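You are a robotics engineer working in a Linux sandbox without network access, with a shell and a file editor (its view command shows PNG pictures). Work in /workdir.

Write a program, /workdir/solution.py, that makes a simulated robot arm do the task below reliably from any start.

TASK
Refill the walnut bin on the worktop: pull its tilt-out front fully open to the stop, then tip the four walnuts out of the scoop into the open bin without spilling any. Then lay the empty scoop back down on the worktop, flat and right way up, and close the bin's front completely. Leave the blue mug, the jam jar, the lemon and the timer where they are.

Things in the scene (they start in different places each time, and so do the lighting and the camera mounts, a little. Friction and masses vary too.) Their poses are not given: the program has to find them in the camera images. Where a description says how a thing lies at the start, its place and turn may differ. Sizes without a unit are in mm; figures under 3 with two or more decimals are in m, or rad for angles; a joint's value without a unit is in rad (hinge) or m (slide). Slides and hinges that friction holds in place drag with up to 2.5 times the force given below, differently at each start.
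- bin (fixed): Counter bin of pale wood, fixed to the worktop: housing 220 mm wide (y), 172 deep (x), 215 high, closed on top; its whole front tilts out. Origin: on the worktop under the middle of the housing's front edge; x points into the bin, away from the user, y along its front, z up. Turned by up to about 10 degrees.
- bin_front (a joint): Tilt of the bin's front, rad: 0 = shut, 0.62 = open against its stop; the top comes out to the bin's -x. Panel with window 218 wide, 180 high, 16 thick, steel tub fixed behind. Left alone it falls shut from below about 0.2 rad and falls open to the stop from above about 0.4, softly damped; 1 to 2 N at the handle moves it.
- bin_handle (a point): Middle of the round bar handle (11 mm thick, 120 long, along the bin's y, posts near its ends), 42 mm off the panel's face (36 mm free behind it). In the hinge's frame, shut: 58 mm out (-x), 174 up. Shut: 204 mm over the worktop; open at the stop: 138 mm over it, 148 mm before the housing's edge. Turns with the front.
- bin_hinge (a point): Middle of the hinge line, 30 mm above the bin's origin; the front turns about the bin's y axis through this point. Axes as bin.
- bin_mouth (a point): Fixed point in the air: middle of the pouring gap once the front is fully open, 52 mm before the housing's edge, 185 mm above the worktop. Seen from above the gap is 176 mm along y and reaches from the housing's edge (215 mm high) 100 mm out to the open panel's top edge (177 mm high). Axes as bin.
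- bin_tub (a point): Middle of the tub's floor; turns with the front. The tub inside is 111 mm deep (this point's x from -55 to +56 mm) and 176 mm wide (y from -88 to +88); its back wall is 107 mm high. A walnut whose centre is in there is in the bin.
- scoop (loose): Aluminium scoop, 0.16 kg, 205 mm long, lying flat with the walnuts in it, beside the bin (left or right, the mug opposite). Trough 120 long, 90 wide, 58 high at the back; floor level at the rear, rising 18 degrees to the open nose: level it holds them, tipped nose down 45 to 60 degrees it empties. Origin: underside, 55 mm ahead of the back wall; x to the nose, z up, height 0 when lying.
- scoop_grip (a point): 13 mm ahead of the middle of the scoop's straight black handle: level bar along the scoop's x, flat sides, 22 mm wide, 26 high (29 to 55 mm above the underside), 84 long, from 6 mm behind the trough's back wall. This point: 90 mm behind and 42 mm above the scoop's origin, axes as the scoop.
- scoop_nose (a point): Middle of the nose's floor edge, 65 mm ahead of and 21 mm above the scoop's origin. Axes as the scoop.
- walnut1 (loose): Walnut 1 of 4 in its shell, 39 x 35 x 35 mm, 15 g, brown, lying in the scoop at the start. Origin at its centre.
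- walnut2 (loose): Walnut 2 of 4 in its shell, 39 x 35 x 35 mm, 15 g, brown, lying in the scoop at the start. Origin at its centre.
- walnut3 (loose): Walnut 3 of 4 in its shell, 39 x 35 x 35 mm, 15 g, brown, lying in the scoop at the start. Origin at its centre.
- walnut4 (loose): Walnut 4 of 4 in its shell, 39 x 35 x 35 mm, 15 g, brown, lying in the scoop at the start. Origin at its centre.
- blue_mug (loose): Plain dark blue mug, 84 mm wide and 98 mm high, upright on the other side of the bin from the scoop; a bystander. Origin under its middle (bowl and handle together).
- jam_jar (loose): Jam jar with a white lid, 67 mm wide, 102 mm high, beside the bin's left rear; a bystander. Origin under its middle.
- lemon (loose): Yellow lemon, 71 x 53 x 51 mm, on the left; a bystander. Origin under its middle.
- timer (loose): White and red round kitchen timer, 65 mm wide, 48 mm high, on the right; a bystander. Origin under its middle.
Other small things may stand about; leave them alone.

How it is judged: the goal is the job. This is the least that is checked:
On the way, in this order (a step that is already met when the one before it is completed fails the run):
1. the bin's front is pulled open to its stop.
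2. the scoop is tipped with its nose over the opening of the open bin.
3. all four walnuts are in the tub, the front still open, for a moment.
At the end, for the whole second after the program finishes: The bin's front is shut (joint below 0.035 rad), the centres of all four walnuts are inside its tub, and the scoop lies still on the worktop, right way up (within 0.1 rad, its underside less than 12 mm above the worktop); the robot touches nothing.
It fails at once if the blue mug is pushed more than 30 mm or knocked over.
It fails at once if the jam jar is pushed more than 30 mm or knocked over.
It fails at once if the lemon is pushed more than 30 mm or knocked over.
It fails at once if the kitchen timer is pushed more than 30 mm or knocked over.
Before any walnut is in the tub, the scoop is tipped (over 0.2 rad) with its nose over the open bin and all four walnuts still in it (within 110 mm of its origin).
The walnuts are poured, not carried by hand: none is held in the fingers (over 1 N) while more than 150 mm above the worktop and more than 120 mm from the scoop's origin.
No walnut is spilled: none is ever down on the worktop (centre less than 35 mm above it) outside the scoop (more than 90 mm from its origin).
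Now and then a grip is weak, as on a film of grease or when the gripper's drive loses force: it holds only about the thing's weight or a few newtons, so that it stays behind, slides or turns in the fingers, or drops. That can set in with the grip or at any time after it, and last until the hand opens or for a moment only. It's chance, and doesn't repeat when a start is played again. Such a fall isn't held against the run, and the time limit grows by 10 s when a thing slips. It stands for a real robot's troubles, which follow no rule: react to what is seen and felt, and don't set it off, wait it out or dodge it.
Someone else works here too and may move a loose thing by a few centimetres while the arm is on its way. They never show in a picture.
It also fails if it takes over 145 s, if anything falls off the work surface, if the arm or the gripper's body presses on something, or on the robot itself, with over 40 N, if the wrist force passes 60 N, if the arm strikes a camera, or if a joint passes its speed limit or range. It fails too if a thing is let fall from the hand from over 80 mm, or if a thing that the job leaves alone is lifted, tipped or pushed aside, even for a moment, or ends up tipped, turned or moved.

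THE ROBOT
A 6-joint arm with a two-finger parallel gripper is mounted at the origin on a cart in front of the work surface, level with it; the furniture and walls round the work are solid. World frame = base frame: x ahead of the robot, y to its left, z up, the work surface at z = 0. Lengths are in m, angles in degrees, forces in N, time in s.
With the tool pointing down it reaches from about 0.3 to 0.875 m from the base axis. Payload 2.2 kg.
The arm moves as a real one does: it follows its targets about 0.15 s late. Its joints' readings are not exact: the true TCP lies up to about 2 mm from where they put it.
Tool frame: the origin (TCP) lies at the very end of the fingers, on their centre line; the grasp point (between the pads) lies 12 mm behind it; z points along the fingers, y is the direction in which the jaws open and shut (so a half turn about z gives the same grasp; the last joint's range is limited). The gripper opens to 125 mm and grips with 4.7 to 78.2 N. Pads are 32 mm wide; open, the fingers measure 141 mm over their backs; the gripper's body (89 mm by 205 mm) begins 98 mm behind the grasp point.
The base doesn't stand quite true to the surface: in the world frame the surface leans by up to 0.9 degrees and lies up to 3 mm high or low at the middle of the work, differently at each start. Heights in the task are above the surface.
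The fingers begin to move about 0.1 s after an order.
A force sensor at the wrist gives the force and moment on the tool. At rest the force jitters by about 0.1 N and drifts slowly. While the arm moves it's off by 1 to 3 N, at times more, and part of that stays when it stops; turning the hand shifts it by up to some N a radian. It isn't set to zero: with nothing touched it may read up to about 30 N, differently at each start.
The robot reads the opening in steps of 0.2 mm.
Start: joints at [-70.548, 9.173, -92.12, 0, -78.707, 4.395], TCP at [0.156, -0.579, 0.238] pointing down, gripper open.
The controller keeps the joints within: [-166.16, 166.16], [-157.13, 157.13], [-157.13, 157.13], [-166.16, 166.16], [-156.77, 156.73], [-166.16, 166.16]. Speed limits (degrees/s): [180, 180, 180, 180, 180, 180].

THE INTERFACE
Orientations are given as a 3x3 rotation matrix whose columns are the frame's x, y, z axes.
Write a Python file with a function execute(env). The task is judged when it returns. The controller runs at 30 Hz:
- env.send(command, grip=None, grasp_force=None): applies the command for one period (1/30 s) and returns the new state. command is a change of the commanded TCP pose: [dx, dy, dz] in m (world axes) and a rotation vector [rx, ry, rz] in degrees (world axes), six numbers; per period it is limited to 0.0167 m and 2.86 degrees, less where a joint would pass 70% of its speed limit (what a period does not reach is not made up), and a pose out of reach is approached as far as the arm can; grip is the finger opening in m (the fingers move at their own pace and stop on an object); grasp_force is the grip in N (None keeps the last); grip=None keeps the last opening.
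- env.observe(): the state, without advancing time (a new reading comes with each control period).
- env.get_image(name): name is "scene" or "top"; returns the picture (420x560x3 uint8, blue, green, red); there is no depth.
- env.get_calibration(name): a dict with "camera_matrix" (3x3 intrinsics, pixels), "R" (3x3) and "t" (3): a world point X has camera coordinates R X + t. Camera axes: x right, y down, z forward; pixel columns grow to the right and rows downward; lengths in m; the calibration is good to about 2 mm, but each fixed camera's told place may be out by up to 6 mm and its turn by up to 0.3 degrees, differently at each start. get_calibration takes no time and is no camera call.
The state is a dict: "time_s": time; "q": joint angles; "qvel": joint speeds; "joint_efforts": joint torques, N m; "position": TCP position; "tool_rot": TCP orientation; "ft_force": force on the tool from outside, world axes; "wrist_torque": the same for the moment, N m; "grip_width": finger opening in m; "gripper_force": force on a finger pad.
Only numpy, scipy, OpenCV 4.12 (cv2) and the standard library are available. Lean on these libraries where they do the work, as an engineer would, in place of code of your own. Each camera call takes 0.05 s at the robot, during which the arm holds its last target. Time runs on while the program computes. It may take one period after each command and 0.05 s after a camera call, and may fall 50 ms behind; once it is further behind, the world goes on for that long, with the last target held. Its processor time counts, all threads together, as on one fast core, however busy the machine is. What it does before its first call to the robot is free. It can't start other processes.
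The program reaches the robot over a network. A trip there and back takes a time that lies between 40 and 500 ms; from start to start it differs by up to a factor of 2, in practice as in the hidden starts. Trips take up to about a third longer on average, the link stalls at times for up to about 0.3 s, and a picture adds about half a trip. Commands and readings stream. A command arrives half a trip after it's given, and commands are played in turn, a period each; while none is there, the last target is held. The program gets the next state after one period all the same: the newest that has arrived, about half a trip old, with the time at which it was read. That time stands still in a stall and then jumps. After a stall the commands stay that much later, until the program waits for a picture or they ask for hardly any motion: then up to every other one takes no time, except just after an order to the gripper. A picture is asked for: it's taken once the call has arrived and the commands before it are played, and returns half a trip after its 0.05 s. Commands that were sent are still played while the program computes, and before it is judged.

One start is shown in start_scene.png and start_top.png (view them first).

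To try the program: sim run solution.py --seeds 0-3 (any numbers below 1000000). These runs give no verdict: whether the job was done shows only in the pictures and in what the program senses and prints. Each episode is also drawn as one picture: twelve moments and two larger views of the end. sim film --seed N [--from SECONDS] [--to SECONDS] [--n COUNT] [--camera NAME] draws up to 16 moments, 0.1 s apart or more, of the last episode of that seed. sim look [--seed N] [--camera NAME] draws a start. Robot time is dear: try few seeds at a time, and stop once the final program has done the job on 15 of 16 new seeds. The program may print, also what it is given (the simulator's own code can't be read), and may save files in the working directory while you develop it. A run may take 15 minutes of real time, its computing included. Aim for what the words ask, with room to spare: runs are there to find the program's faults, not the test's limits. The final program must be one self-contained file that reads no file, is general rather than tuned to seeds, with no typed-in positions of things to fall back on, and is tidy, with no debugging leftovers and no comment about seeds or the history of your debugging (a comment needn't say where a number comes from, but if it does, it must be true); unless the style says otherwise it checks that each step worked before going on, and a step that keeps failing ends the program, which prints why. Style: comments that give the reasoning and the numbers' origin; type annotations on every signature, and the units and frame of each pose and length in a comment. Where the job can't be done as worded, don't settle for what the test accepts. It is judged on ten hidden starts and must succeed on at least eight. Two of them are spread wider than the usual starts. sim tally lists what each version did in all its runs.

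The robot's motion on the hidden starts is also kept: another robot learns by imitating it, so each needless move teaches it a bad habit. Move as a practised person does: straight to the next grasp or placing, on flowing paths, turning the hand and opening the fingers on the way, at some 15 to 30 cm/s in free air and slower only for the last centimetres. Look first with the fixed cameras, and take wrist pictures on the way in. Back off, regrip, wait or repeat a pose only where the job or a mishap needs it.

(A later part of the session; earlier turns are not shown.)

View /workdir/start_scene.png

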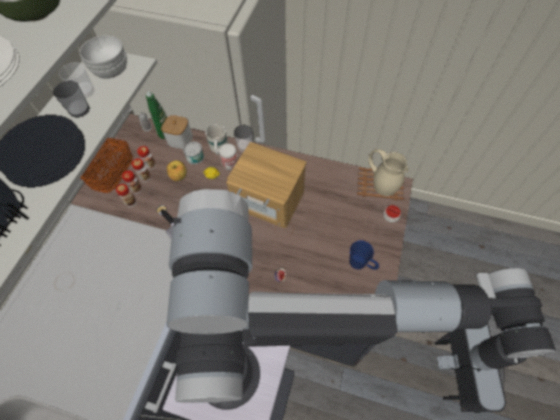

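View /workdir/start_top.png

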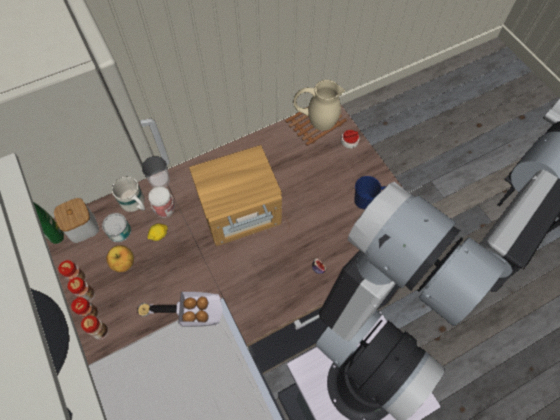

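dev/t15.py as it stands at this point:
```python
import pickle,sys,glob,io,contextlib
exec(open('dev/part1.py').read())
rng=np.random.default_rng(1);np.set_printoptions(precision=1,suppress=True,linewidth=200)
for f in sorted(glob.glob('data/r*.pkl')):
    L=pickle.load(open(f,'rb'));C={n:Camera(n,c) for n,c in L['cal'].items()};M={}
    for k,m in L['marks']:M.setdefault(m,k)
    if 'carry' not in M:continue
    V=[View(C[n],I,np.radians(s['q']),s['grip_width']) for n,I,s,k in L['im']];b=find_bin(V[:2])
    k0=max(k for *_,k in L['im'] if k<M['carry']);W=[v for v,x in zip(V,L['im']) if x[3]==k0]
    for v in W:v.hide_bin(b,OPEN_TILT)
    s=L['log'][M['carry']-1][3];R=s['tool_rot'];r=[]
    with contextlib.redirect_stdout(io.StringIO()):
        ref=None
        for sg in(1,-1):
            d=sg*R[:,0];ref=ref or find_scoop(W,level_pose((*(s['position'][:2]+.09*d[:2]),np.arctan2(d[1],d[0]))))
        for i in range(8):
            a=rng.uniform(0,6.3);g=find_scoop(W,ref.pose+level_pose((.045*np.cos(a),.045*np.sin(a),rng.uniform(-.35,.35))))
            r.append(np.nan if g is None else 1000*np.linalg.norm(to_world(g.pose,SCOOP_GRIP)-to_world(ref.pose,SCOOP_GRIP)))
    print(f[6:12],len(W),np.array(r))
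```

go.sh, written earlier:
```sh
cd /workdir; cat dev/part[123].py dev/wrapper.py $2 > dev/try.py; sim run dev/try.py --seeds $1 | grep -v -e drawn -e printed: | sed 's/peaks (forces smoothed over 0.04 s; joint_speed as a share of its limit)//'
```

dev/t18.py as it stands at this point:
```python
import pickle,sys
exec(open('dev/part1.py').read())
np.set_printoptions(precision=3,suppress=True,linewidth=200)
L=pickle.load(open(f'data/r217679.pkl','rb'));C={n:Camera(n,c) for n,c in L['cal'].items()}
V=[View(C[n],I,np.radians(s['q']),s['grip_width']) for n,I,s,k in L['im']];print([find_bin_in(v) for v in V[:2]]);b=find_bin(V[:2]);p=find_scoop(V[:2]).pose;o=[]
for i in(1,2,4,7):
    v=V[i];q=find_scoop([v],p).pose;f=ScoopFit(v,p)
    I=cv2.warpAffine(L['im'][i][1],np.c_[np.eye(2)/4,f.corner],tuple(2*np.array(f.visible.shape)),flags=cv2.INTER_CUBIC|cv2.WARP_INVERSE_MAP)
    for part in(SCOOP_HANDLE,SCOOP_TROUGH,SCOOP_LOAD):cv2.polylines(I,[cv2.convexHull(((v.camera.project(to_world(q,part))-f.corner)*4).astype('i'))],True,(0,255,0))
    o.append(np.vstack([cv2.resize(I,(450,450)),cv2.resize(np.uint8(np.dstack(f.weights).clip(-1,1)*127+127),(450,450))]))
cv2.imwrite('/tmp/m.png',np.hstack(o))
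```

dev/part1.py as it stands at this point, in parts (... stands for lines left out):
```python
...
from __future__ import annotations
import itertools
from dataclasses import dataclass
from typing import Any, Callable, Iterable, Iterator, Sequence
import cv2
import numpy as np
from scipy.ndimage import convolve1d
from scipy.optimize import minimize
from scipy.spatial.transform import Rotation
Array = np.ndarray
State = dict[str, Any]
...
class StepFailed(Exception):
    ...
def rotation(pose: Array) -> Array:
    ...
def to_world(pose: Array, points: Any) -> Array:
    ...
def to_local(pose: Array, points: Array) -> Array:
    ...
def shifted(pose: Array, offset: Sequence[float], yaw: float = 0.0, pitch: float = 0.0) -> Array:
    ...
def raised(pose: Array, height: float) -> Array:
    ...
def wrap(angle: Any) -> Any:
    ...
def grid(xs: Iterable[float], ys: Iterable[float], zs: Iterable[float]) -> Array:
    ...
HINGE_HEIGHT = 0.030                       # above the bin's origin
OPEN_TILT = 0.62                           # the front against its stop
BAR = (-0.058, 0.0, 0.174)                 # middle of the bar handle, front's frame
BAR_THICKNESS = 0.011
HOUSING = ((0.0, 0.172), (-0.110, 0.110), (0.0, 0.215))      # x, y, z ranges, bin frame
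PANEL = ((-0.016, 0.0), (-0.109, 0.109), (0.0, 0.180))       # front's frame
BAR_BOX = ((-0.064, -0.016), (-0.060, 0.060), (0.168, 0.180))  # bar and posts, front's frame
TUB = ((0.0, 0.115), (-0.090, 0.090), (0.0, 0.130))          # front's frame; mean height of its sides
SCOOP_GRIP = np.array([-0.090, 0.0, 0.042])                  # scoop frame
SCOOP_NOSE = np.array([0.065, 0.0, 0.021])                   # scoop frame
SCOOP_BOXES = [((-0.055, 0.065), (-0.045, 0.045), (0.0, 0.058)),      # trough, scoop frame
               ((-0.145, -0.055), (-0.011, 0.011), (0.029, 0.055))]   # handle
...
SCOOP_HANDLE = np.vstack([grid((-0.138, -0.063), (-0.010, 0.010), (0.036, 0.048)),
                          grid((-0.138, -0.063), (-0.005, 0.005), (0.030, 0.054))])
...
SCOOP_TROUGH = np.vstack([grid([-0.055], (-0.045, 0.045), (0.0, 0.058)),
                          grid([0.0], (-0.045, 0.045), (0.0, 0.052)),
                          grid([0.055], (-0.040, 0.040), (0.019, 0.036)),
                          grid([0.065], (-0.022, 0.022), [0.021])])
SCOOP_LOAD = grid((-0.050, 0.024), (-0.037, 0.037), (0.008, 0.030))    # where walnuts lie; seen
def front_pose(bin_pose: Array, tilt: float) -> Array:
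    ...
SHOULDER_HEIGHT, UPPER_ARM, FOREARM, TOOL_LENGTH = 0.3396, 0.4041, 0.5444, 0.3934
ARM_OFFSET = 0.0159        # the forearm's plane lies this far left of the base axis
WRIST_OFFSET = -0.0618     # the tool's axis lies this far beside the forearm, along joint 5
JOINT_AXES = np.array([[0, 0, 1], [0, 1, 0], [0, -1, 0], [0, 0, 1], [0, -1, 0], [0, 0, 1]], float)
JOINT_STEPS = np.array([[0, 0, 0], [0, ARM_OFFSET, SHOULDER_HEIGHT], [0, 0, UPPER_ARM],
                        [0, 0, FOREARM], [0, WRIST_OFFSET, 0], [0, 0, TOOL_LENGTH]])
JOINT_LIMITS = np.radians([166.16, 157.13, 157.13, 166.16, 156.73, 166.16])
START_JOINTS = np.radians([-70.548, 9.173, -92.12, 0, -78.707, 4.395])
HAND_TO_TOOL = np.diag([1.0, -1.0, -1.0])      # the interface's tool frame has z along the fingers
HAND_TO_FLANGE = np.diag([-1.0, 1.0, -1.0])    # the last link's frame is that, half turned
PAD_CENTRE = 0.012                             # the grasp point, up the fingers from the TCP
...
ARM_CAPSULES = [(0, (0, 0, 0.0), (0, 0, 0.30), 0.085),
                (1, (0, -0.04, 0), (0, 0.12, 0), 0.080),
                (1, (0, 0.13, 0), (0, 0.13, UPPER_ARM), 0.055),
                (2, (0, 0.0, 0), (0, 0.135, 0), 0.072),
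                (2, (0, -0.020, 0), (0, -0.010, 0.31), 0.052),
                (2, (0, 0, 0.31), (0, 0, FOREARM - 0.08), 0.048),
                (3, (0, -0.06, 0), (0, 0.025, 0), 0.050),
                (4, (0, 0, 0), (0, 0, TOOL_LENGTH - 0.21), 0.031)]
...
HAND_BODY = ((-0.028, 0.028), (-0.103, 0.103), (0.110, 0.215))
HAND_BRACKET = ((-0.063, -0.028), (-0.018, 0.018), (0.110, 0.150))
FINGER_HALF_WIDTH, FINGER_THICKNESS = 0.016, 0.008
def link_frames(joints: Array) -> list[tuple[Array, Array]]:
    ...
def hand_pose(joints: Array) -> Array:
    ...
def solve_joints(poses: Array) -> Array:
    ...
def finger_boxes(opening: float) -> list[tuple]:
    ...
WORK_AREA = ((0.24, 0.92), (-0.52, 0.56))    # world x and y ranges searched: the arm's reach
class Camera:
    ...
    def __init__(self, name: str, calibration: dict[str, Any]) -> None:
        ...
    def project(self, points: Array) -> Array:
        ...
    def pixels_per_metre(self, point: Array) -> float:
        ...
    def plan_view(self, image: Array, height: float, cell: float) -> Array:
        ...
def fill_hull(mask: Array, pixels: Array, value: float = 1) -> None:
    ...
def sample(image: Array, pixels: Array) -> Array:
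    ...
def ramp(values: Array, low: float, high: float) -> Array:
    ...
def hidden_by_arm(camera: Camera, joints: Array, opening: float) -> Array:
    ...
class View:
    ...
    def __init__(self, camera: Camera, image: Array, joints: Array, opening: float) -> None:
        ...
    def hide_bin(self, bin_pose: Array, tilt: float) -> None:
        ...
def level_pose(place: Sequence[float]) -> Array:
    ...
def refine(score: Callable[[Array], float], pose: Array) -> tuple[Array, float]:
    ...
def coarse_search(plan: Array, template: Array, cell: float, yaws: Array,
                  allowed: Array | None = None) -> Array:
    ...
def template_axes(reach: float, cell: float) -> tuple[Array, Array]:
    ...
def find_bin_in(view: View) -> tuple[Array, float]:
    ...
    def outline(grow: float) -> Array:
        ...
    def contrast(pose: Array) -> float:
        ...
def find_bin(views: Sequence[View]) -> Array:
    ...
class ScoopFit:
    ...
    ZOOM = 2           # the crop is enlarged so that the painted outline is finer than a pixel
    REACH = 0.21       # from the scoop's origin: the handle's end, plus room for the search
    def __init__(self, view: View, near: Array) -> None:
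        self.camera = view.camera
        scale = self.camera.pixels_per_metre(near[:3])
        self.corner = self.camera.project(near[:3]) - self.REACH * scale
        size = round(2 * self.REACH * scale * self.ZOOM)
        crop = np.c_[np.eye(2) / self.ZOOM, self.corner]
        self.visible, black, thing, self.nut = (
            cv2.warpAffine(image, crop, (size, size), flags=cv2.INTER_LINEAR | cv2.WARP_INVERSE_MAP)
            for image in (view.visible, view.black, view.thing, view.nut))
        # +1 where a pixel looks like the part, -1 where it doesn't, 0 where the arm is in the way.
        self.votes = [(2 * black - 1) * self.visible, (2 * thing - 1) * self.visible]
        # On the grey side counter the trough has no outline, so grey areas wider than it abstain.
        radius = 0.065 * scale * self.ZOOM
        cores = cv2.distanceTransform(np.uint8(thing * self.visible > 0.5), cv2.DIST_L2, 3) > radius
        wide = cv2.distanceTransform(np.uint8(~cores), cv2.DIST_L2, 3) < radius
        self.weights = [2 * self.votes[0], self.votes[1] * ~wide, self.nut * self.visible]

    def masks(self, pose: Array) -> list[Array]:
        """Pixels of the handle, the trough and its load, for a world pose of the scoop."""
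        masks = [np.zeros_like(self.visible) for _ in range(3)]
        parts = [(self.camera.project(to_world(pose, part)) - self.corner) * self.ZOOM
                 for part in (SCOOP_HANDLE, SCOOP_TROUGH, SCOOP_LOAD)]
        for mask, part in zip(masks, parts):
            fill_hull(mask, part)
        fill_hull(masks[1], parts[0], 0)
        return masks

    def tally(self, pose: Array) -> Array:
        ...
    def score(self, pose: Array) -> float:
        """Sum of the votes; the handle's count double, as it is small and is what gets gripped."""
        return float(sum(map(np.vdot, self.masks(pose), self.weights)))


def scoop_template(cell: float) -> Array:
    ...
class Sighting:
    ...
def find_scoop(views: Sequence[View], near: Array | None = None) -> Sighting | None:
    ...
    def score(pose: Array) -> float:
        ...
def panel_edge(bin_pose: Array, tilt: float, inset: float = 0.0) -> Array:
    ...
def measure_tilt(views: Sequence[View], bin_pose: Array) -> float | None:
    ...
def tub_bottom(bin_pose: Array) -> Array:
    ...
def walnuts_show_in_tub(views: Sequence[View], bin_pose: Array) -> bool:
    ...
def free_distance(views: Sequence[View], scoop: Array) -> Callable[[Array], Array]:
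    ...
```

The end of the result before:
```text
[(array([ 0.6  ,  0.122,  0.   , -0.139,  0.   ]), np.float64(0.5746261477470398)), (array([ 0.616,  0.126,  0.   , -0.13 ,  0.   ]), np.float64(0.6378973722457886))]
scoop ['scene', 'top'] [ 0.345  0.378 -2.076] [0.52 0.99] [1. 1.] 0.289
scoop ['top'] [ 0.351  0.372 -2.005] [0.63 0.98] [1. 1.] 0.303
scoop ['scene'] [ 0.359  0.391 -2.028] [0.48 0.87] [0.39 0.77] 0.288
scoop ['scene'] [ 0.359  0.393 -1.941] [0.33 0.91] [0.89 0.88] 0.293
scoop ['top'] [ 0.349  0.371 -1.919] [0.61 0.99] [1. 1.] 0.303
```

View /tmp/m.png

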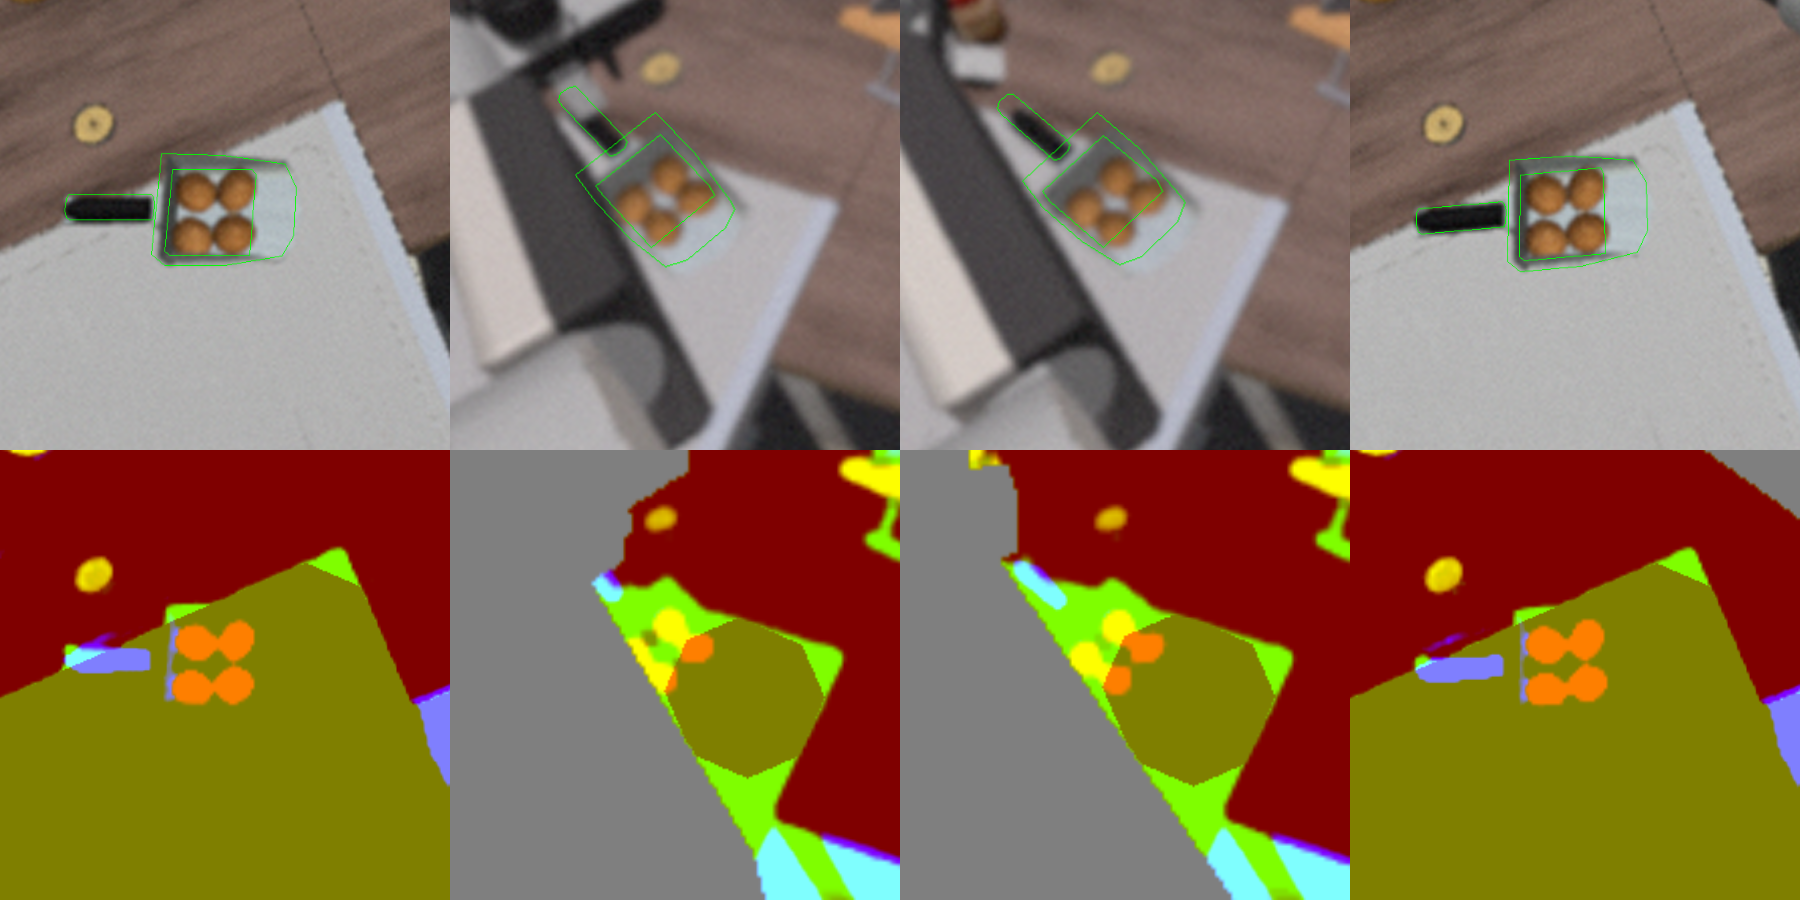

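```bash
cd /workdir; python3 - <<'E'
s=open('dev/part1.py').read()
a=s.index("        # On the grey side counter");b=s.index("    def masks(")
s=s[:a]+'''        # The handle counts double, as it is small and is what gets gripped. The walnuts place the
        # trough where it has no outline, as on the grey side counter.
        self.weights = [2 * self.votes[0], self.votes[1], 2 * self.nut * self.visible]

'''+s[b:]
s=s.replace("Sum of the votes; the handle's count double, as it is small and is what gets gripped.","How well a world pose of the scoop explains the view.")
open('dev/part1.py','w').write(s)
E
python3 dev/t18.py;  OMP_NUM_THREADS=1 python3 dev/t15.py 2>&1 | awk '{print}' | tr -d '[]' | awk '{m=0;for(i=3;i<=NF;i++)if($i=="nan"||$i+0>m)m=$i;printf "%s:%s ",$1,m}'; echo; sh dev/go.sh 169,183,149,167,135
```

```text
[(array([ 0.6  ,  0.122,  0.   , -0.139,  0.   ]), np.float64(0.5746261477470398)), (array([ 0.616,  0.126,  0.   , -0.13 ,  0.   ]), np.float64(0.6378973722457886))]
scoop ['scene', 'top'] [ 0.343  0.377 -2.08 ] [0.5  0.99] [1. 1.] 0.29
scoop ['top'] [ 0.346  0.373 -2.037] [0.65 0.99] [1. 1.] 0.303
scoop ['scene'] [ 0.357  0.369 -1.903] [-0.13  0.93] [0.58 0.87] 0.246
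scoop ['scene'] [ 0.353  0.371 -1.919] [0.16 0.98] [1.   0.93] 0.272
scoop ['top'] [ 0.347  0.371 -1.941] [0.6  0.99] [1. 1.] 0.302
215265:0.9 223380:1.6 223871:1.3 230997:0.6 231269:0.8 234269:1.3 234717:1.1 236567:3.4 239266:1. 240441:0.7 240704:1.1 242401:1.1 245832:1.1 247408:1. 249244:0.8 252394:0.8 253593:0.9 254067:1.2 255034:2.1 256210:1. 256345:1.1 257669:1. 259783:2. 260283:0.9 264563:1.9 
seed 169: ran (41.54 s, 0.67 s of it while the program computed)
  : {'wrist_N': 14.3, 'joint_speed': 0.36}
    key 226496
    scoop ['scene', 'top'] [0.5685 0.3496 2.5462] [0.47 0.89] [1. 1.] 0.264
    tilt -0.01 0.59
    scoop ['scene'] [0.5713 0.3533 2.5237] [0.38 0.68] [0.84 0.98] 0.168
    clear Hold(lean=np.float64(-0.5235987755982988), turn=-3.141592653589793, by_trough=False) [-0.05    0.025   0.      0.3491  0.    ]
    heft 0.122 1.67 0.021866999999999998
    tilt 0.59 0.67
    scoop ['scene', 'top'] [0.52   0.3741 2.8752] [0.11 0.84] [0.66 1.  ] 0.259
    plan [   0. -180.   45.]
    heft 0.105 1.75 0.021866999999999998
    sag 0.09284097332197176 0.43576546207813943
    tilt 0.59 0.66
    tub 39.0
    scoop ['scene', 'top'] [0.517  0.3693 2.8698] [0.55 0.9 ] [1. 1.] 0.0
    tilt 0.0 0.33
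    Done: walnuts show in the tub, the scoop lies empty, and the front is shut.
seed 183: ran (28.52 s, 0.28 s of it while the program computed)
  : {'wrist_N': 8.03, 'joint_speed': 0.55}
    key 217679
    scoop ['scene', 'top'] [ 0.3434  0.3769 -2.0803] [0.5  0.99] [1. 1.] 0.29
    tilt 0.6 0.82
    scoop ['scene'] [ 0.356   0.3713 -1.9641] [-0.11  0.94] [0.57 0.92] 0.263
    plan [ -20. -180.  -30.]
    heft 0.128 1.69 0.02167
    sag 0.12208991322252866 0.5289162477352931
    tilt 0.6 0.81
    tub 17.1
    scoop ['scene', 'top'] [ 0.3563  0.3692 -2.0195] [0.71 0.99] [1. 1.] 0.0
    tilt 0.01 0.55
    Done: walnuts show in the tub, the scoop lies empty, and the front is shut.
seed 149: ran (35.88 s, 0.53 s of it while the program computed)
  : {'wrist_N': 6.61, 'joint_speed': 0.48}
    key 216727
    scoop ['scene', 'top'] [0.5367 0.3171 0.5434] [0.79 0.97] [1. 1.] 0.254
    tilt 0.0 0.97
    scoop ['top'] [0.5359 0.3179 0.5537] [0.75 0.96] [0.55 0.8 ] 0.269
    clear Hold(lean=np.float64(0.0), turn=0.0, by_trough=False) [0.025 0.075 0.    0.    0.   ]
    heft 0.157 1.99 0.021866999999999998
    tilt 0.61 0.96
    scoop ['top'] [0.5629 0.394  0.5595] [0.78 0.96] [0.54 0.67] 0.259
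    plan [10.  0.  0.]
    heft 0.186 1.88 0.021866999999999998
    sag 0.03049033650359806 0.31959374870606677
    tilt 0.61 0.97
    tub 22.3
    scoop ['scene', 'top'] [0.5625 0.3931 0.5654] [0.79 0.97] [1. 1.] 0.0
    tilt 0.01 0.57
    Done: walnuts show in the tub, the scoop lies empty, and the front is shut.
seed 167: ran (40.19 s, 0.67 s of it while the program computed)
  : {'wrist_N': 6.65, 'joint_speed': 0.36}
    key 220961
    scoop ['scene', 'top'] [0.4874 0.2306 2.3352] [0.65 0.97] [1. 1.] 0.259
    tilt 0.0 0.64
    scoop ['scene'] [0.4915 0.2314 2.3341] [0.46 0.85] [0.54 0.84] 0.147
    clear Hold(lean=np.float64(0.0), turn=-3.141592653589793, by_trough=False) [-0.      0.025   0.      0.3491  0.    ]
    heft 0.178 2.67 0.021866999999999998
    tilt 0.61 0.65
    scoop ['scene', 'top'] [0.4863 0.2539 2.6875] [0.42 0.94] [0.68 1.  ] 0.221
    plan [   0. -180.   45.]
    heft 0.159 2.26 0.021866999999999998
    sag 0.09410338313418522 0.3636109344827619
    tilt 0.6 0.49
    tub 29.5
    scoop ['scene', 'top'] [0.4833 0.2489 2.6882] [0.62 0.97] [1. 1.] 0.0
    tilt 0.0 0.41
    Done: walnuts show in the tub, the scoop lies empty, and the front is shut.
seed 135: ran (38.19 s, 0.54 s of it while the program computed)
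  : {'wrist_N': 11.17, 'joint_speed': 0.52}
    key 223464
    scoop ['scene', 'top'] [ 0.4808 -0.2563 -2.8039] [0.43 0.94] [1. 1.] 0.198
    tilt 0.0 0.94
    scoop ['scene', 'top'] [ 0.4836 -0.2568 -2.7799] [0.33 0.93] [0.62 1.  ] 0.233
    clear Hold(lean=np.float64(0.0), turn=3.141592653589793, by_trough=False) [ 0.     -0.025   0.     -0.3491  0.    ]
    heft 0.146 2.08 0.021866999999999998
    tilt 0.61 0.94
    scoop ['scene', 'top'] [ 0.4841 -0.2806 -3.1164] [0.39 0.91] [0.9 1. ] 0.195
    plan [  0.   0. -30.]
    heft 0.145 2.15 0.02167
    sag 0.08570187128222968 0.41483886751324783
    tilt 0.61 0.96
    tub 30.8
    scoop ['scene', 'top'] [ 0.4808 -0.281  -3.0942] [0.24 0.95] [1. 1.] 0.0
    tilt 0.0 0.94
    Done: walnuts show in the tub, the scoop lies empty, and the front is shut.
5 run
```

```bash
cd /workdir; sed -i 's/self.weights = \[2 \* self.votes\[0\], self.votes\[1\], 2 \* self.nut/self.weights = [5 * self.votes[0], self.votes[1], 2 * self.nut/; s/The handle counts double, as it is small/The handle counts most, as it is small/' dev/part1.py; python3 dev/t18.py | tail -n +2;  OMP_NUM_THREADS=1 python3 dev/t15.py 2>&1 | tr -d '[]' | awk '{m=0;for(i=3;i<=NF;i++)if($i=="nan"||$i+0>m)m=$i;printf "%s:%s ",$1,m}'; cat dev/part[123].py | grep -v '#DBG' > solution.py; echo; awk 'length>100' solution.py | wc -l; sed -n '225,420p' solution.py
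```

```bash
cd /workdir; sed -n '520,800p' solution.py
```

```text
scoop ['scene', 'top'] [ 0.345  0.378 -2.077] [0.52 0.99] [1. 1.] 0.288
scoop ['top'] [ 0.348  0.374 -2.03 ] [0.65 0.99] [1. 1.] 0.303
scoop ['scene'] [ 0.362  0.384 -1.925] [0.36 0.86] [0.37 0.8 ] 0.254
scoop ['top'] [ 0.358  0.37  -2.003] [0.72 0.98] [1. 1.] 0.0
215265:1.7 216727:1. 217679:nan 220961:2.6 223380:1.5 223464:1.5 223871:1.7 226496:2.8 230997:0.7 231269:nan 234269:1.2 234717:2.8 236567:2.4 239266:2.2 240441:4.5 240704:2.3 242401:1. 245832:1.1 247408:1.3 249244:0.9 252394:1.8 253593:0.5 254067:1.9 255034:2.2 256210:1.1 256345:0.8 257669:0.7 259783:3.4 260283:1.1 264563:2.6 
20
    hull = cv2.convexHull(np.round(pixels * 16).astype(np.int32))
    cv2.fillConvexPoly(mask, hull, value, shift=4)


def sample(image: Array, pixels: Array) -> Array:
    """Interpolated values of a float image at pixels (n, 2) or (m, n, 2); zero outside it."""
    rows = pixels.reshape((-1,) + pixels.shape[-2:]).astype(np.float32)
    return cv2.remap(image, rows, None, cv2.INTER_LINEAR).reshape(pixels.shape[:-1] + image.shape[2:])


def ramp(values: Array, low: float, high: float) -> Array:
    """0 at `low`, 1 at `high`, and clipped beyond: a soft threshold."""
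    return np.clip((values - low) / (high - low), 0, 1)


def hidden_by_arm(camera: Camera, joints: Array, opening: float) -> Array:
    """Mask (420, 560) of the pixels that the arm covers, with 2 px to spare."""
    mask = np.zeros((420, 560), np.uint8)
    frames = link_frames(joints)
    ring = np.array([[np.cos(a), np.sin(a)] for a in np.arange(12) * np.pi / 6])
    for link, *ends, radius in ARM_CAPSULES:
        origin, turn = frames[link]
        points = [origin + turn @ end for end in ends]
        fill_hull(mask, np.vstack([camera.project(p) + ring * radius * camera.pixels_per_metre(p)
                                   for p in points]))
    hand = hand_pose(joints)
    for box in [HAND_BODY, HAND_BRACKET, *finger_boxes(opening)]:
        fill_hull(mask, camera.project(to_world(hand, grid(*box))))
    return cv2.dilate(mask, np.ones((5, 5), np.uint8))


class View:
    """One picture, sorted into soft (0 to 1) maps of the materials that matter.

    Colours are taken relative to the worktop's own in the same picture, which cancels the
    brightness and tint of the light. The thresholds lie between the values seen for each material.
    """

    def __init__(self, camera: Camera, image: Array, joints: Array, opening: float) -> None:
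        self.camera = camera
        self.clear_of_arm = 1 - hidden_by_arm(camera, joints, opening).astype(np.float32)
        self.visible = self.clear_of_arm.copy()
        # The worktop is the commonest thing in the middle of the work area.
        spots = camera.project(grid(np.linspace(0.3, 0.8, 26), np.linspace(-0.35, 0.35, 36), [0]))
        colour = cv2.GaussianBlur(image.astype(np.float32), (0, 0), 0.6) + 4
        worktop = np.median(sample(colour, spots)[sample(self.visible, spots) > 0.99], axis=0)
        blue, green, red = cv2.split(cv2.log(colour / worktop.astype(np.float32)))
        light = (blue + green + red) / 3      # log brightness over the worktop's
        warmth = red - blue                   # log red-to-blue ratio; the grain hardly shows in it
        # The far limits of warmth keep out the dark blue mug and the lemon.
        self.black = ramp(light, -0.22, -0.55) * ramp(warmth, 0.3, 0.1) * ramp(warmth, -1.0, -0.7)
        self.nut = ramp(warmth, 0.12, 0.32) * ramp(warmth, 1.4, 1.1)
        self.pale_wood = ramp(red, -0.15, 0.35) * ramp(warmth, 0.03, 0.33)
        # Anything but worktop. Closing fills the seam where walnut and metal blur to its colour.
        self.thing = cv2.morphologyEx(np.maximum(ramp(warmth, -0.05, -0.17), ramp(warmth, 0.12, 0.32)),
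                                      cv2.MORPH_CLOSE, np.ones((3, 3), np.uint8))

    def hide_bin(self, bin_pose: Array, tilt: float) -> None:
        """Mark what the bin covers as not visible, so that it isn't mistaken for the scoop."""
        front = front_pose(bin_pose, tilt)
        for pose, box in ((bin_pose, HOUSING), (front, PANEL), (front, BAR_BOX), (front, TUB)):
            fill_hull(self.visible, self.camera.project(to_world(pose, grid(*box))), 0)


def level_pose(place: Sequence[float]) -> Array:
    """World pose of a thing standing on the worktop at (x, y, yaw)."""
    return np.array([place[0], place[1], 0.0, place[2], 0.0])


def refine(score: Callable[[Array], float], pose: Array) -> tuple[Array, float]:
    """The level world pose near `pose` with the highest score, and that score."""
    scale = np.array([0.008, 0.008, 0.08])      # first steps: about one cell of the coarse search
    start = pose[[0, 1, 3]]
    best = minimize(lambda step: -score(level_pose(start + step * scale)), np.zeros(3),
                    method="Nelder-Mead",
                    options={"initial_simplex": np.vstack([np.zeros(3), np.eye(3)]) - 0.25,
                             "xatol": 0.04, "fatol": np.inf, "maxfev": 120})
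    return level_pose(start + best.x * scale), -best.fun


def coarse_search(plan: Array, template: Array, cell: float, yaws: Array,
                  allowed: Array | None = None) -> Array:
    """Level world pose at which a square template, centred on its origin, best fits a plan view."""
    half = len(template) // 2
    padded = cv2.copyMakeBorder(plan, half, half, half, half, cv2.BORDER_CONSTANT)
    best, pose = -np.inf, np.zeros(5)
    for yaw in yaws:
        turn = cv2.getRotationMatrix2D((half, half), -np.degrees(yaw), 1)
        fits = cv2.matchTemplate(padded, cv2.warpAffine(template, turn, template.shape[:2]),
                                 cv2.TM_CCORR)
        _, fit, _, (column, row) = cv2.minMaxLoc(fits, allowed)
        if fit > best:
            best = fit
            pose = level_pose((WORK_AREA[0][0] + column * cell, WORK_AREA[1][0] + row * cell, yaw))
    return pose


def template_axes(reach: float, cell: float) -> tuple[Array, Array]:
    """x and y, in the thing's own frame, of the cells of a square template."""
    steps = np.arange(-round(reach / cell), round(reach / cell) + 1) * cell
    return tuple(np.meshgrid(steps, steps))


def find_bin_in(view: View) -> tuple[Array, float]:
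    """World pose of the shut bin from the outline of its lit top, and that outline's contrast."""
    cell, top = 0.008, HOUSING[2][1]
    near, far, side = PANEL[0][0], HOUSING[0][1], HOUSING[1][1]
    x, y = template_axes(0.26, cell)
    outside = np.maximum(np.maximum(near - x, x - far), abs(y) - side)
    template = np.where(outside < 0, 1, np.where(outside < 0.03, -1, 0)).astype(np.float32)
    plan = view.camera.plan_view(view.pale_wood * view.visible, top, cell)
    pose = coarse_search(plan, template, cell, np.radians(np.arange(-20, 21, 5)))

    def outline(grow: float) -> Array:
        """Points round the top, bin frame, `grow` outside its edge; the panel's is 5 mm lower."""
        along, across = np.linspace(0.01, far - 0.01, 20), np.linspace(-0.1, 0.1, 20)
        return np.vstack([grid(along, (-side - grow, side + grow), [top]),
                          grid([far + grow], across, [top]),
                          grid([near - grow], across, [HINGE_HEIGHT + PANEL[2][1]])])

    points = np.vstack([outline(-0.004), outline(0.004)])

    def contrast(pose: Array) -> float:
        inner, outer = np.split(sample(view.pale_wood, view.camera.project(to_world(pose, points))), 2)
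        return float(np.mean(inner - outer))

    return refine(contrast, pose)


def find_bin(views: Sequence[View]) -> Array:
    """World pose of the shut bin, averaged over the cameras.

    Each camera's calibration is out by some millimetres, the mean by less. Each camera is then
    moved to agree with that mean, so that later looks with only one of them gain from it too.
    """
    found = [(view, *find_bin_in(view)) for view in views]
    found = [(view, pose) for view, pose, contrast in found if contrast > 0.25]
    if not found:
        raise StepFailed("the bin is not to be seen")
    mean = np.mean([pose for _, pose in found], axis=0)
    if np.linalg.norm(found[0][1][:2] - mean[:2]) > 0.016:
        raise StepFailed("the cameras disagree about where the bin is")
    for view, pose in found:
        view.camera.place[:2] += mean[:2] - pose[:2]
    return mean


class ScoopFit:
    """Scores poses of the scoop by painting its handle and trough over one view."""
    ZOOM = 2           # the crop is enlarged so that the painted outline is finer than a pixel
    REACH = 0.21       # from the scoop's origin: the handle's end, plus room for the search

    def __init__(self, view: View, near: Array) -> None:
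        self.camera = view.camera
        scale = self.camera.pixels_per_metre(near[:3])
        self.corner = self.camera.project(near[:3]) - self.REACH * scale
        size = round(2 * self.REACH * scale * self.ZOOM)
        crop = np.c_[np.eye(2) / self.ZOOM, self.corner]
        self.visible, black, thing, self.nut = (
            cv2.warpAffine(image, crop, (size, size), flags=cv2.INTER_LINEAR | cv2.WARP_INVERSE_MAP)
            for image in (view.visible, view.black, view.thing, view.nut))
        # +1 where a pixel looks like the part, -1 where it doesn't, 0 where the arm is in the way.
        self.votes = [(2 * black - 1) * self.visible, (2 * thing - 1) * self.visible]
        # The handle counts most, as it is small and is what gets gripped. The walnuts place the
        # trough where it has no outline, as on the grey side counter.
        self.weights = [5 * self.votes[0], self.votes[1], 2 * self.nut * self.visible]

    def masks(self, pose: Array) -> list[Array]:
        """Pixels of the handle, the trough and its load, for a world pose of the scoop."""
        masks = [np.zeros_like(self.visible) for _ in range(3)]
        parts = [(self.camera.project(to_world(pose, part)) - self.corner) * self.ZOOM
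                 for part in (SCOOP_HANDLE, SCOOP_TROUGH, SCOOP_LOAD)]
        for mask, part in zip(masks, parts):
            fill_hull(mask, part)
        fill_hull(masks[1], parts[0], 0)
        return masks

    def tally(self, pose: Array) -> Array:
        """Sums over the handle (column 0) and trough (1): votes, walnut, visible and all pixels."""
        layers = self.nut * self.visible, self.visible, np.ones_like(self.visible)
        return np.array([[np.vdot(mask, layer) for layer in (votes, *layers)]
                         for mask, votes in zip(self.masks(pose), self.votes)]).T

    def score(self, pose: Array) -> float:
        """How well a world pose of the scoop explains the view."""
        return float(sum(map(np.vdot, self.masks(pose), self.weights)))


def scoop_template(cell: float) -> Array:
    """The scoop from above, as weights for the maps black, thing and nut.

    Each part is weighed against its surroundings, so that large even areas score nothing.
    """
    x, y = template_axes(0.17, cell)
    handle = (x > -0.140) & (x < -0.064) & (abs(y) < 0.012)
    trough = (x > -0.055) & (x < 0.060) & (abs(y) < 0.044)
Traceback (most recent call last):
  File "/workdir/dev/t18.py", line 7, in <module>
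    v=V[i];q=find_scoop([v],p).pose;f=ScoopFit(v,p)
      ~^^^
IndexError: list index out of range
```

```text

PERIOD = 1 / 30
FREE_SPEED, CLOSE_SPEED = 0.27, 0.08     # m/s in free air and over the last centimetres
TURN_SPEED = np.radians(72)              # the controller cuts off at 86 degrees/s
JOINT_SPEED = np.radians(100)            # and at 126 degrees/s for a joint
BLEND = np.hanning(17)[1:-1] / 8         # half a second of smoothing, which rounds every corner
CLEARANCE = 0.014                        # kept from obstacles; the cameras are out by up to 0.01
# The fitted furniture that the wrist can reach: x, y, z ranges in the world, triangulated.
FURNITURE = [((-0.5, 0.92), (0.56, 1.0), (0.33, 1.2)),      # wall shelves on the left
             ((0.92, 1.6), (0.19, 1.0), (-0.5, 0.52))]      # fridge with its handle
WRIST_BOX = ((-0.05, 0.05), (-0.115, 0.09), (-0.05, 0.05))  # housing of joint 5, in link 4; seen

Waypoint = tuple[Array, float]           # a world pose of the hand, and the speed toward it in m/s
Solid = tuple[Array, Array, Array]       # a box: world centre(s), rotation(s), half sizes


def trajectory(start: Array, waypoints: Sequence[Waypoint]) -> Array:
    """World poses (n, 5), one a period, from rest at `start` through the waypoints to rest."""
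    poses, speeds = [start], []
    for pose, speed in waypoints:
        poses.extend(np.linspace(poses[-1], pose, 5)[1:])
        speeds.extend([speed] * 4)
    poses = np.array(poses)
    steps = np.diff(poses, axis=0)
    durations = np.max([np.linalg.norm(steps[:, :3], axis=1) / speeds,
                        np.linalg.norm(steps[:, 3:], axis=1) / TURN_SPEED,
                        abs(np.diff(solve_joints(poses), axis=0)).max(1) / JOINT_SPEED], axis=0)
    times = np.r_[0, np.cumsum(durations + 1e-6)]
    margin = len(BLEND) // 2 * PERIOD
    ticks = np.arange(PERIOD - margin, times[-1] + margin + PERIOD, PERIOD)
    corners = np.column_stack([np.interp(ticks, times, column) for column in poses.T])
    return convolve1d(corners, BLEND, axis=0, mode="nearest")


def freely(*poses: Array) -> list[Waypoint]:
    """World poses as waypoints to be passed at the speed for free air."""
    return [(pose, FREE_SPEED) for pose in poses]


def solid(box: tuple, origin: Array, turn: Array) -> Solid:
    """A box given by x, y, z ranges in frames with world origins (..., 3) and rotations."""
    low, high = np.transpose(box)
    return origin + turn @ ((low + high) / 2), turn, (high - low) / 2


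def solids(boxes: Iterable[tuple], pose: Array) -> list[Solid]:
    """Boxes given in the frames of world poses (..., 5)."""
    return [solid(box, pose[..., :3], rotation(pose)) for box in boxes]


def gap(moving: Solid, fixed: Solid) -> float:
    """Least gap between a box in n poses and a fixed box (a lower bound, by separating axes)."""
    (centres, turns, half), (centre, turn, fixed_half) = moving, fixed
    offsets, own = (centres - centre) @ turn, np.swapaxes(turns, 1, 2) @ turn
    rough = np.max(abs(offsets) - fixed_half - half @ abs(own), axis=1).min()
    if rough > 0.05:
        return rough
    other = np.broadcast_to(np.eye(3), own.shape)
    axes = np.hstack([own, other, np.cross(own[:, :, None], other[:, None]).reshape(-1, 9, 3)])
    reach = abs(axes @ np.swapaxes(own, 1, 2)) @ half + abs(axes) @ fixed_half
    apart = abs(np.einsum("nij,nj->ni", axes, offsets)) - reach
    return (apart / np.maximum(np.linalg.norm(axes, axis=2), 1e-6)).max(1).min()


@dataclass(frozen=True)
class Hold:
    """How the hand holds the scoop: by its handle or, only to move it aside, across its trough."""
    lean: float                 # the hand leans back toward the handle's end by this angle
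    turn: float                 # hand's yaw minus the scoop's: a multiple of a half turn
    by_trough: bool = False

    @property
    def width(self) -> float:
        """Width of what is between the pads."""
        return 0.090 if self.by_trough else 0.022

    @property
    def opening(self) -> float:
        """Opening on the way in and out: 15 mm beside the trough, 20 mm beside the handle."""
        return 0.120 if self.by_trough else 0.062

    @property
    def tcp(self) -> Array:
        """The TCP in the scoop's frame; 3 mm deep, so that a low worktop still fills the pads."""
        # Fingers that lean forward grip further back, to stay off the trough's back wall.
        pads = (0.008, 0, 0.036) if self.by_trough else SCOOP_GRIP + [0.03 * min(self.lean, 0), 0, 0]
        return pads + (PAD_CENTRE + 0.003) * np.array([np.sin(self.lean), 0, -np.cos(self.lean)])

    def hand(self, scoop: Array) -> Array:
        """World pose of the hand for a world pose of the scoop."""
        pitch = (scoop[4] - self.lean) * np.cos(self.turn)
        return np.r_[to_world(scoop, self.tcp)[0], scoop[3] + self.turn, pitch]

    def scoop(self, hand: Array) -> Array:
        """World poses (..., 5) of the scoop for world poses of the hand."""
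        pose = hand.copy()
        pose[..., 3] -= self.turn
        pose[..., 4] = hand[..., 4] * np.cos(self.turn) + self.lean
        pose[..., :3] -= rotation(pose) @ self.tcp
        return pose


class Space:
    """What the arm must keep clear of, with the bin's front at a given tilt."""

    def __init__(self, bin_pose: Array, tilt: float, clearance: float = CLEARANCE) -> None:
        self.bin_pose, self.clearance = bin_pose, clearance
        self.bin = (solids([HOUSING], bin_pose)
                    + solids([PANEL, BAR_BOX, TUB], front_pose(bin_pose, tilt)))
        self.furniture = solids(FURNITURE, np.zeros(5))

    def allows(self, poses: Array, opening: float, hold: Hold | None = None) -> bool:
        """Whether world poses (n, 5) of the hand are in reach and clear, with any held scoop."""
        joints = solve_joints(poses)
        if not in_range(joints):
            return False
        parts = solids([HAND_BODY, HAND_BRACKET, *finger_boxes(opening)], poses)
        if hold is not None:
            parts += solids(SCOOP_BOXES, hold.scoop(poses))
        wrist = solid(WRIST_BOX, *link_frames(joints)[3])
        pairs = itertools.chain(itertools.product(parts, self.bin),
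                                itertools.product([parts[0], wrist], self.furniture))
        return all(gap(moving, fixed) > self.clearance for moving, fixed in pairs)

    def route(self, start: Array, goal: Array, opening: float,
              hold: Hold | None = None) -> list[Array] | None:
        """The lowest clear way up, across and down: the world poses between `start` and `goal`."""
        # The loose things nearby are at most 0.1 high; the last level clears the bin as well.
        levels = np.array([0.12, 0.18, 0.245]) + (hold.tcp[2] if hold else 0)
        if hold is None and np.linalg.norm(goal[:2] - start[:2]) < 0.06:
            levels = np.r_[0.085, levels]          # a small correction need only clear the scoop
        heights = {(max(up, start[2]), max(down, goal[2])) for up in levels for down in levels}
        # A scoop right beside the open front is lifted at a slant, away from it.
        away = np.r_[start[:2] - to_world(self.bin_pose, (-0.06, 0, 0))[0, :2], 0, 0, 0]
        for slant in (0.0, 0.05) if hold else (0.0,):
            for up, down in sorted(heights, key=sum):
                via = [raised(start, up - start[2]) + slant * away / np.linalg.norm(away),
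                       raised(goal, down - goal[2])]
                path = trajectory(start, freely(*via, goal))[::2]
                if hold is None:                   # an empty hand can always rise the way it came
                    leaving = np.linalg.norm((path - start)[:, [0, 1, 3, 4]], axis=1) > 0.001
                    path = np.vstack([path[leaving], goal])
                if self.allows(path, opening, hold):
                    return via
        return None


def in_range(joints: Array) -> bool:
    """Whether joint angles (n, 6) keep 6 degrees from the limits and the elbow stays bent."""
    return bool(np.all(abs(joints) < JOINT_LIMITS - np.radians(6))
                and np.all(joints[:, 2] < np.radians(-30))
                and np.all(joints[:, 4] > np.radians(-140)))    # or the hand nears the forearm


POUR_TILT = np.radians(58)     # the scoop empties at 45 to 60 degrees


def pouring_pose(bin_pose: Array, heading: float, tilt: float) -> Array:
    """World pose of the scoop, tipped by `tilt`, its nose over the gap and `heading` off bin x.

    The walnuts leave moving forward, so the nose stays short of the gap's middle (x = -0.052).
    Level, the scoop clears the housing. As it tips, the nose sinks to 23 mm above the panel's
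    edge, where it is by 20 degrees, when the walnuts begin to roll over the rising floor.
    """
    height = np.interp(tilt, np.radians([0, 20, 58]), [0.260, 0.212, 0.200])
    aside = np.sin(heading)
    nose = (-0.068 + 0.016 * abs(aside), -0.025 * aside, height)
    return shifted(shifted(bin_pose, nose, heading, tilt), -SCOOP_NOSE)


@dataclass
class Plan:
    """A way to take the scoop and empty it."""
    hold: Hold
    heading: float         # of the scoop while pouring, from the bin's x; not wrapped


def column_above(hand: Array) -> Array:
    """World poses (n, 5) straight up from one, to above the bin."""
    return np.linspace(hand, raised(hand, 0.22), 9)


def holds_for(scoop: Array, space: Space, leans: Iterable[float], headroom: float,
              by_trough: bool = False) -> Iterator[Hold]:
    """Holds with which the hand can come straight down on the scoop at a world pose.

    `leans` are in degrees. The hand's body must stay `headroom` above the worktop.
    """
    nearest = round((np.arctan2(scoop[1], scoop[0]) - scoop[3]) / np.pi)
    corners = np.vstack([grid(*HAND_BODY), grid(*HAND_BRACKET)])
    for lean, half_turns in itertools.product(leans, (0, -1, 1)):
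        hold = Hold(np.radians(lean), (nearest + half_turns) * np.pi, by_trough)
        column = column_above(hold.hand(scoop))
        if to_world(column[0], corners)[:, 2].min() > headroom and space.allows(column, hold.opening):
            yield hold


def plan_pour(scoop: Array, space: Space, hand: Array) -> Plan | None:
    """The clear plan with the least joint travel from the world pose `hand`, if there is one."""
    ranked = []
    holds = holds_for(scoop, space, range(-20, 31, 10), headroom=0.108)    # over the jam jar
    for hold, aside in itertools.product(holds, np.radians(np.arange(-60, 61, 15))):
        heading = scoop[3] - space.bin_pose[3] + wrap(space.bin_pose[3] + aside - scoop[3])
        tipping = [hold.hand(pouring_pose(space.bin_pose, heading, tilt)) for tilt in (0, POUR_TILT)]
        joints = solve_joints(np.array([hand, hold.hand(scoop), *tipping]))
        if in_range(joints[1:]):
            # Joints 4 and 6 make the difference; all but the first leg is travelled twice.
            travel = [1, 2, 2] @ abs(np.diff(joints[:, [3, 5]], axis=0)).sum(1)
            # Pouring square into the bin leaves the most room on both sides, and a hand that
            # leans back 10 degrees at first need not reach so far over the bin at the end.
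            cost = travel + 5 * aside ** 2 + 2 * abs(hold.lean - np.radians(10)) + (hold.lean < 0)
            ranked.append((cost, Plan(hold, heading), tipping))
    for _, plan, (level, tipped) in sorted(ranked, key=lambda entry: entry[0]):
        if (space.allows(np.linspace(level, tipped, 5), plan.hold.width)
                and space.route(plan.hold.hand(scoop), level, plan.hold.width, plan.hold)):
            return plan
    return None


def hold_for_clearing(scoop: Array, bin_pose: Array, views: Sequence[View]) -> Hold | None:
    """A hold for moving the scoop at a world pose aside while the front is shut, if there is one."""
    distance = free_distance(views, scoop)
    # The handle if possible, and the least lean, since a steep hand passes only over low things.
    choices = ((0, 15, -15, 30, -30), False), ((0, -15, -30), True), ((45, -45), False)
    for clearance, (leans, by_trough) in itertools.product((0.010, 0.005), choices):
        for hold in holds_for(scoop, Space(bin_pose, 0.0, clearance), leans, 0.085, by_trough):
            beside = to_world(hold.hand(scoop), grid((-0.016, 0.016), (-0.068, 0.068), [0]))
            if not by_trough or distance(beside).min() > 0:
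                return hold
    return None


def place_for_clearing(scoop: Array, hold: Hold, bin_pose: Array,
                       views: Sequence[View]) -> Array | None:
    """The nearest world pose to slide the scoop to from which it can be poured with room to spare.

    On the way no part of it comes within 15 mm of another thing, unless it was as near before.
    """
    steps = np.arange(-0.15, 0.151, 0.025)
    shifts = grid(steps, steps, np.radians(np.arange(-60, 61, 20)))
    shifts = shifts[np.argsort(np.linalg.norm(shifts * [1, 1, 0.1], axis=1))]
    ways = np.linspace(scoop, scoop + np.array([level_pose(shift) for shift in shifts]), 6, axis=1)
    outline = np.vstack([grid(np.linspace(-0.055, 0.06, 7), np.linspace(-0.045, 0.045, 5), [0]),
                         grid(np.linspace(-0.145, -0.06, 5), [0], [0])])
    points = to_world(ways, outline)
    room = free_distance(views, scoop)(points.reshape(len(ways), -1, 3)).reshape(points.shape[:-1])
    ways = ways[np.all(room >= np.minimum(room[:, :1] - 0.001, 0.015), axis=(1, 2))]
    shut = Space(bin_pose, 0.0, 0.005)
    for spare, way in itertools.product((0.015, 0.002), ways):
        opened = Space(bin_pose, OPEN_TILT, CLEARANCE + spare)
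        hands = np.array([hold.hand(pose) for pose in way])
        if (any(holds_for(way[-1], opened, [0], 0.0)) and shut.allows(hands, hold.opening, hold)
                and shut.allows(column_above(hands[-1]), hold.opening) and plan_pour(way[-1], opened, hands[-1])):
            return way[-1]
    return None


# ------------------------------------------------------------------------------------ the robot

Guard = Callable[[], "str | None"]       # judges the newest readings; names the trouble, if any
Subject = tuple[Array, float]            # world points, and the share of them a look must show


class Interrupted(Exception):
    """A step was cut short by something felt or seen and can be tried again."""


class Robot:
    """Streams poses to the arm and watches the readings, which come up to half a second late."""

    def __init__(self, env: Any) -> None:
        self.env = env
        self.cameras = [Camera(name, env.get_calibration(name)) for name in ("scene", "top")]
        # Commands are changes of the controller's target, which begins at the stated start
        # joints; the first readings sag up to a centimetre from it.
        self.target = hand_pose(START_JOINTS)      # world pose of the hand, as last commanded
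        self.opening, self.grip_force = 0.125, 20.0
        self.states: list[State] = [env.observe()]

    @property
    def state(self) -> State:
```

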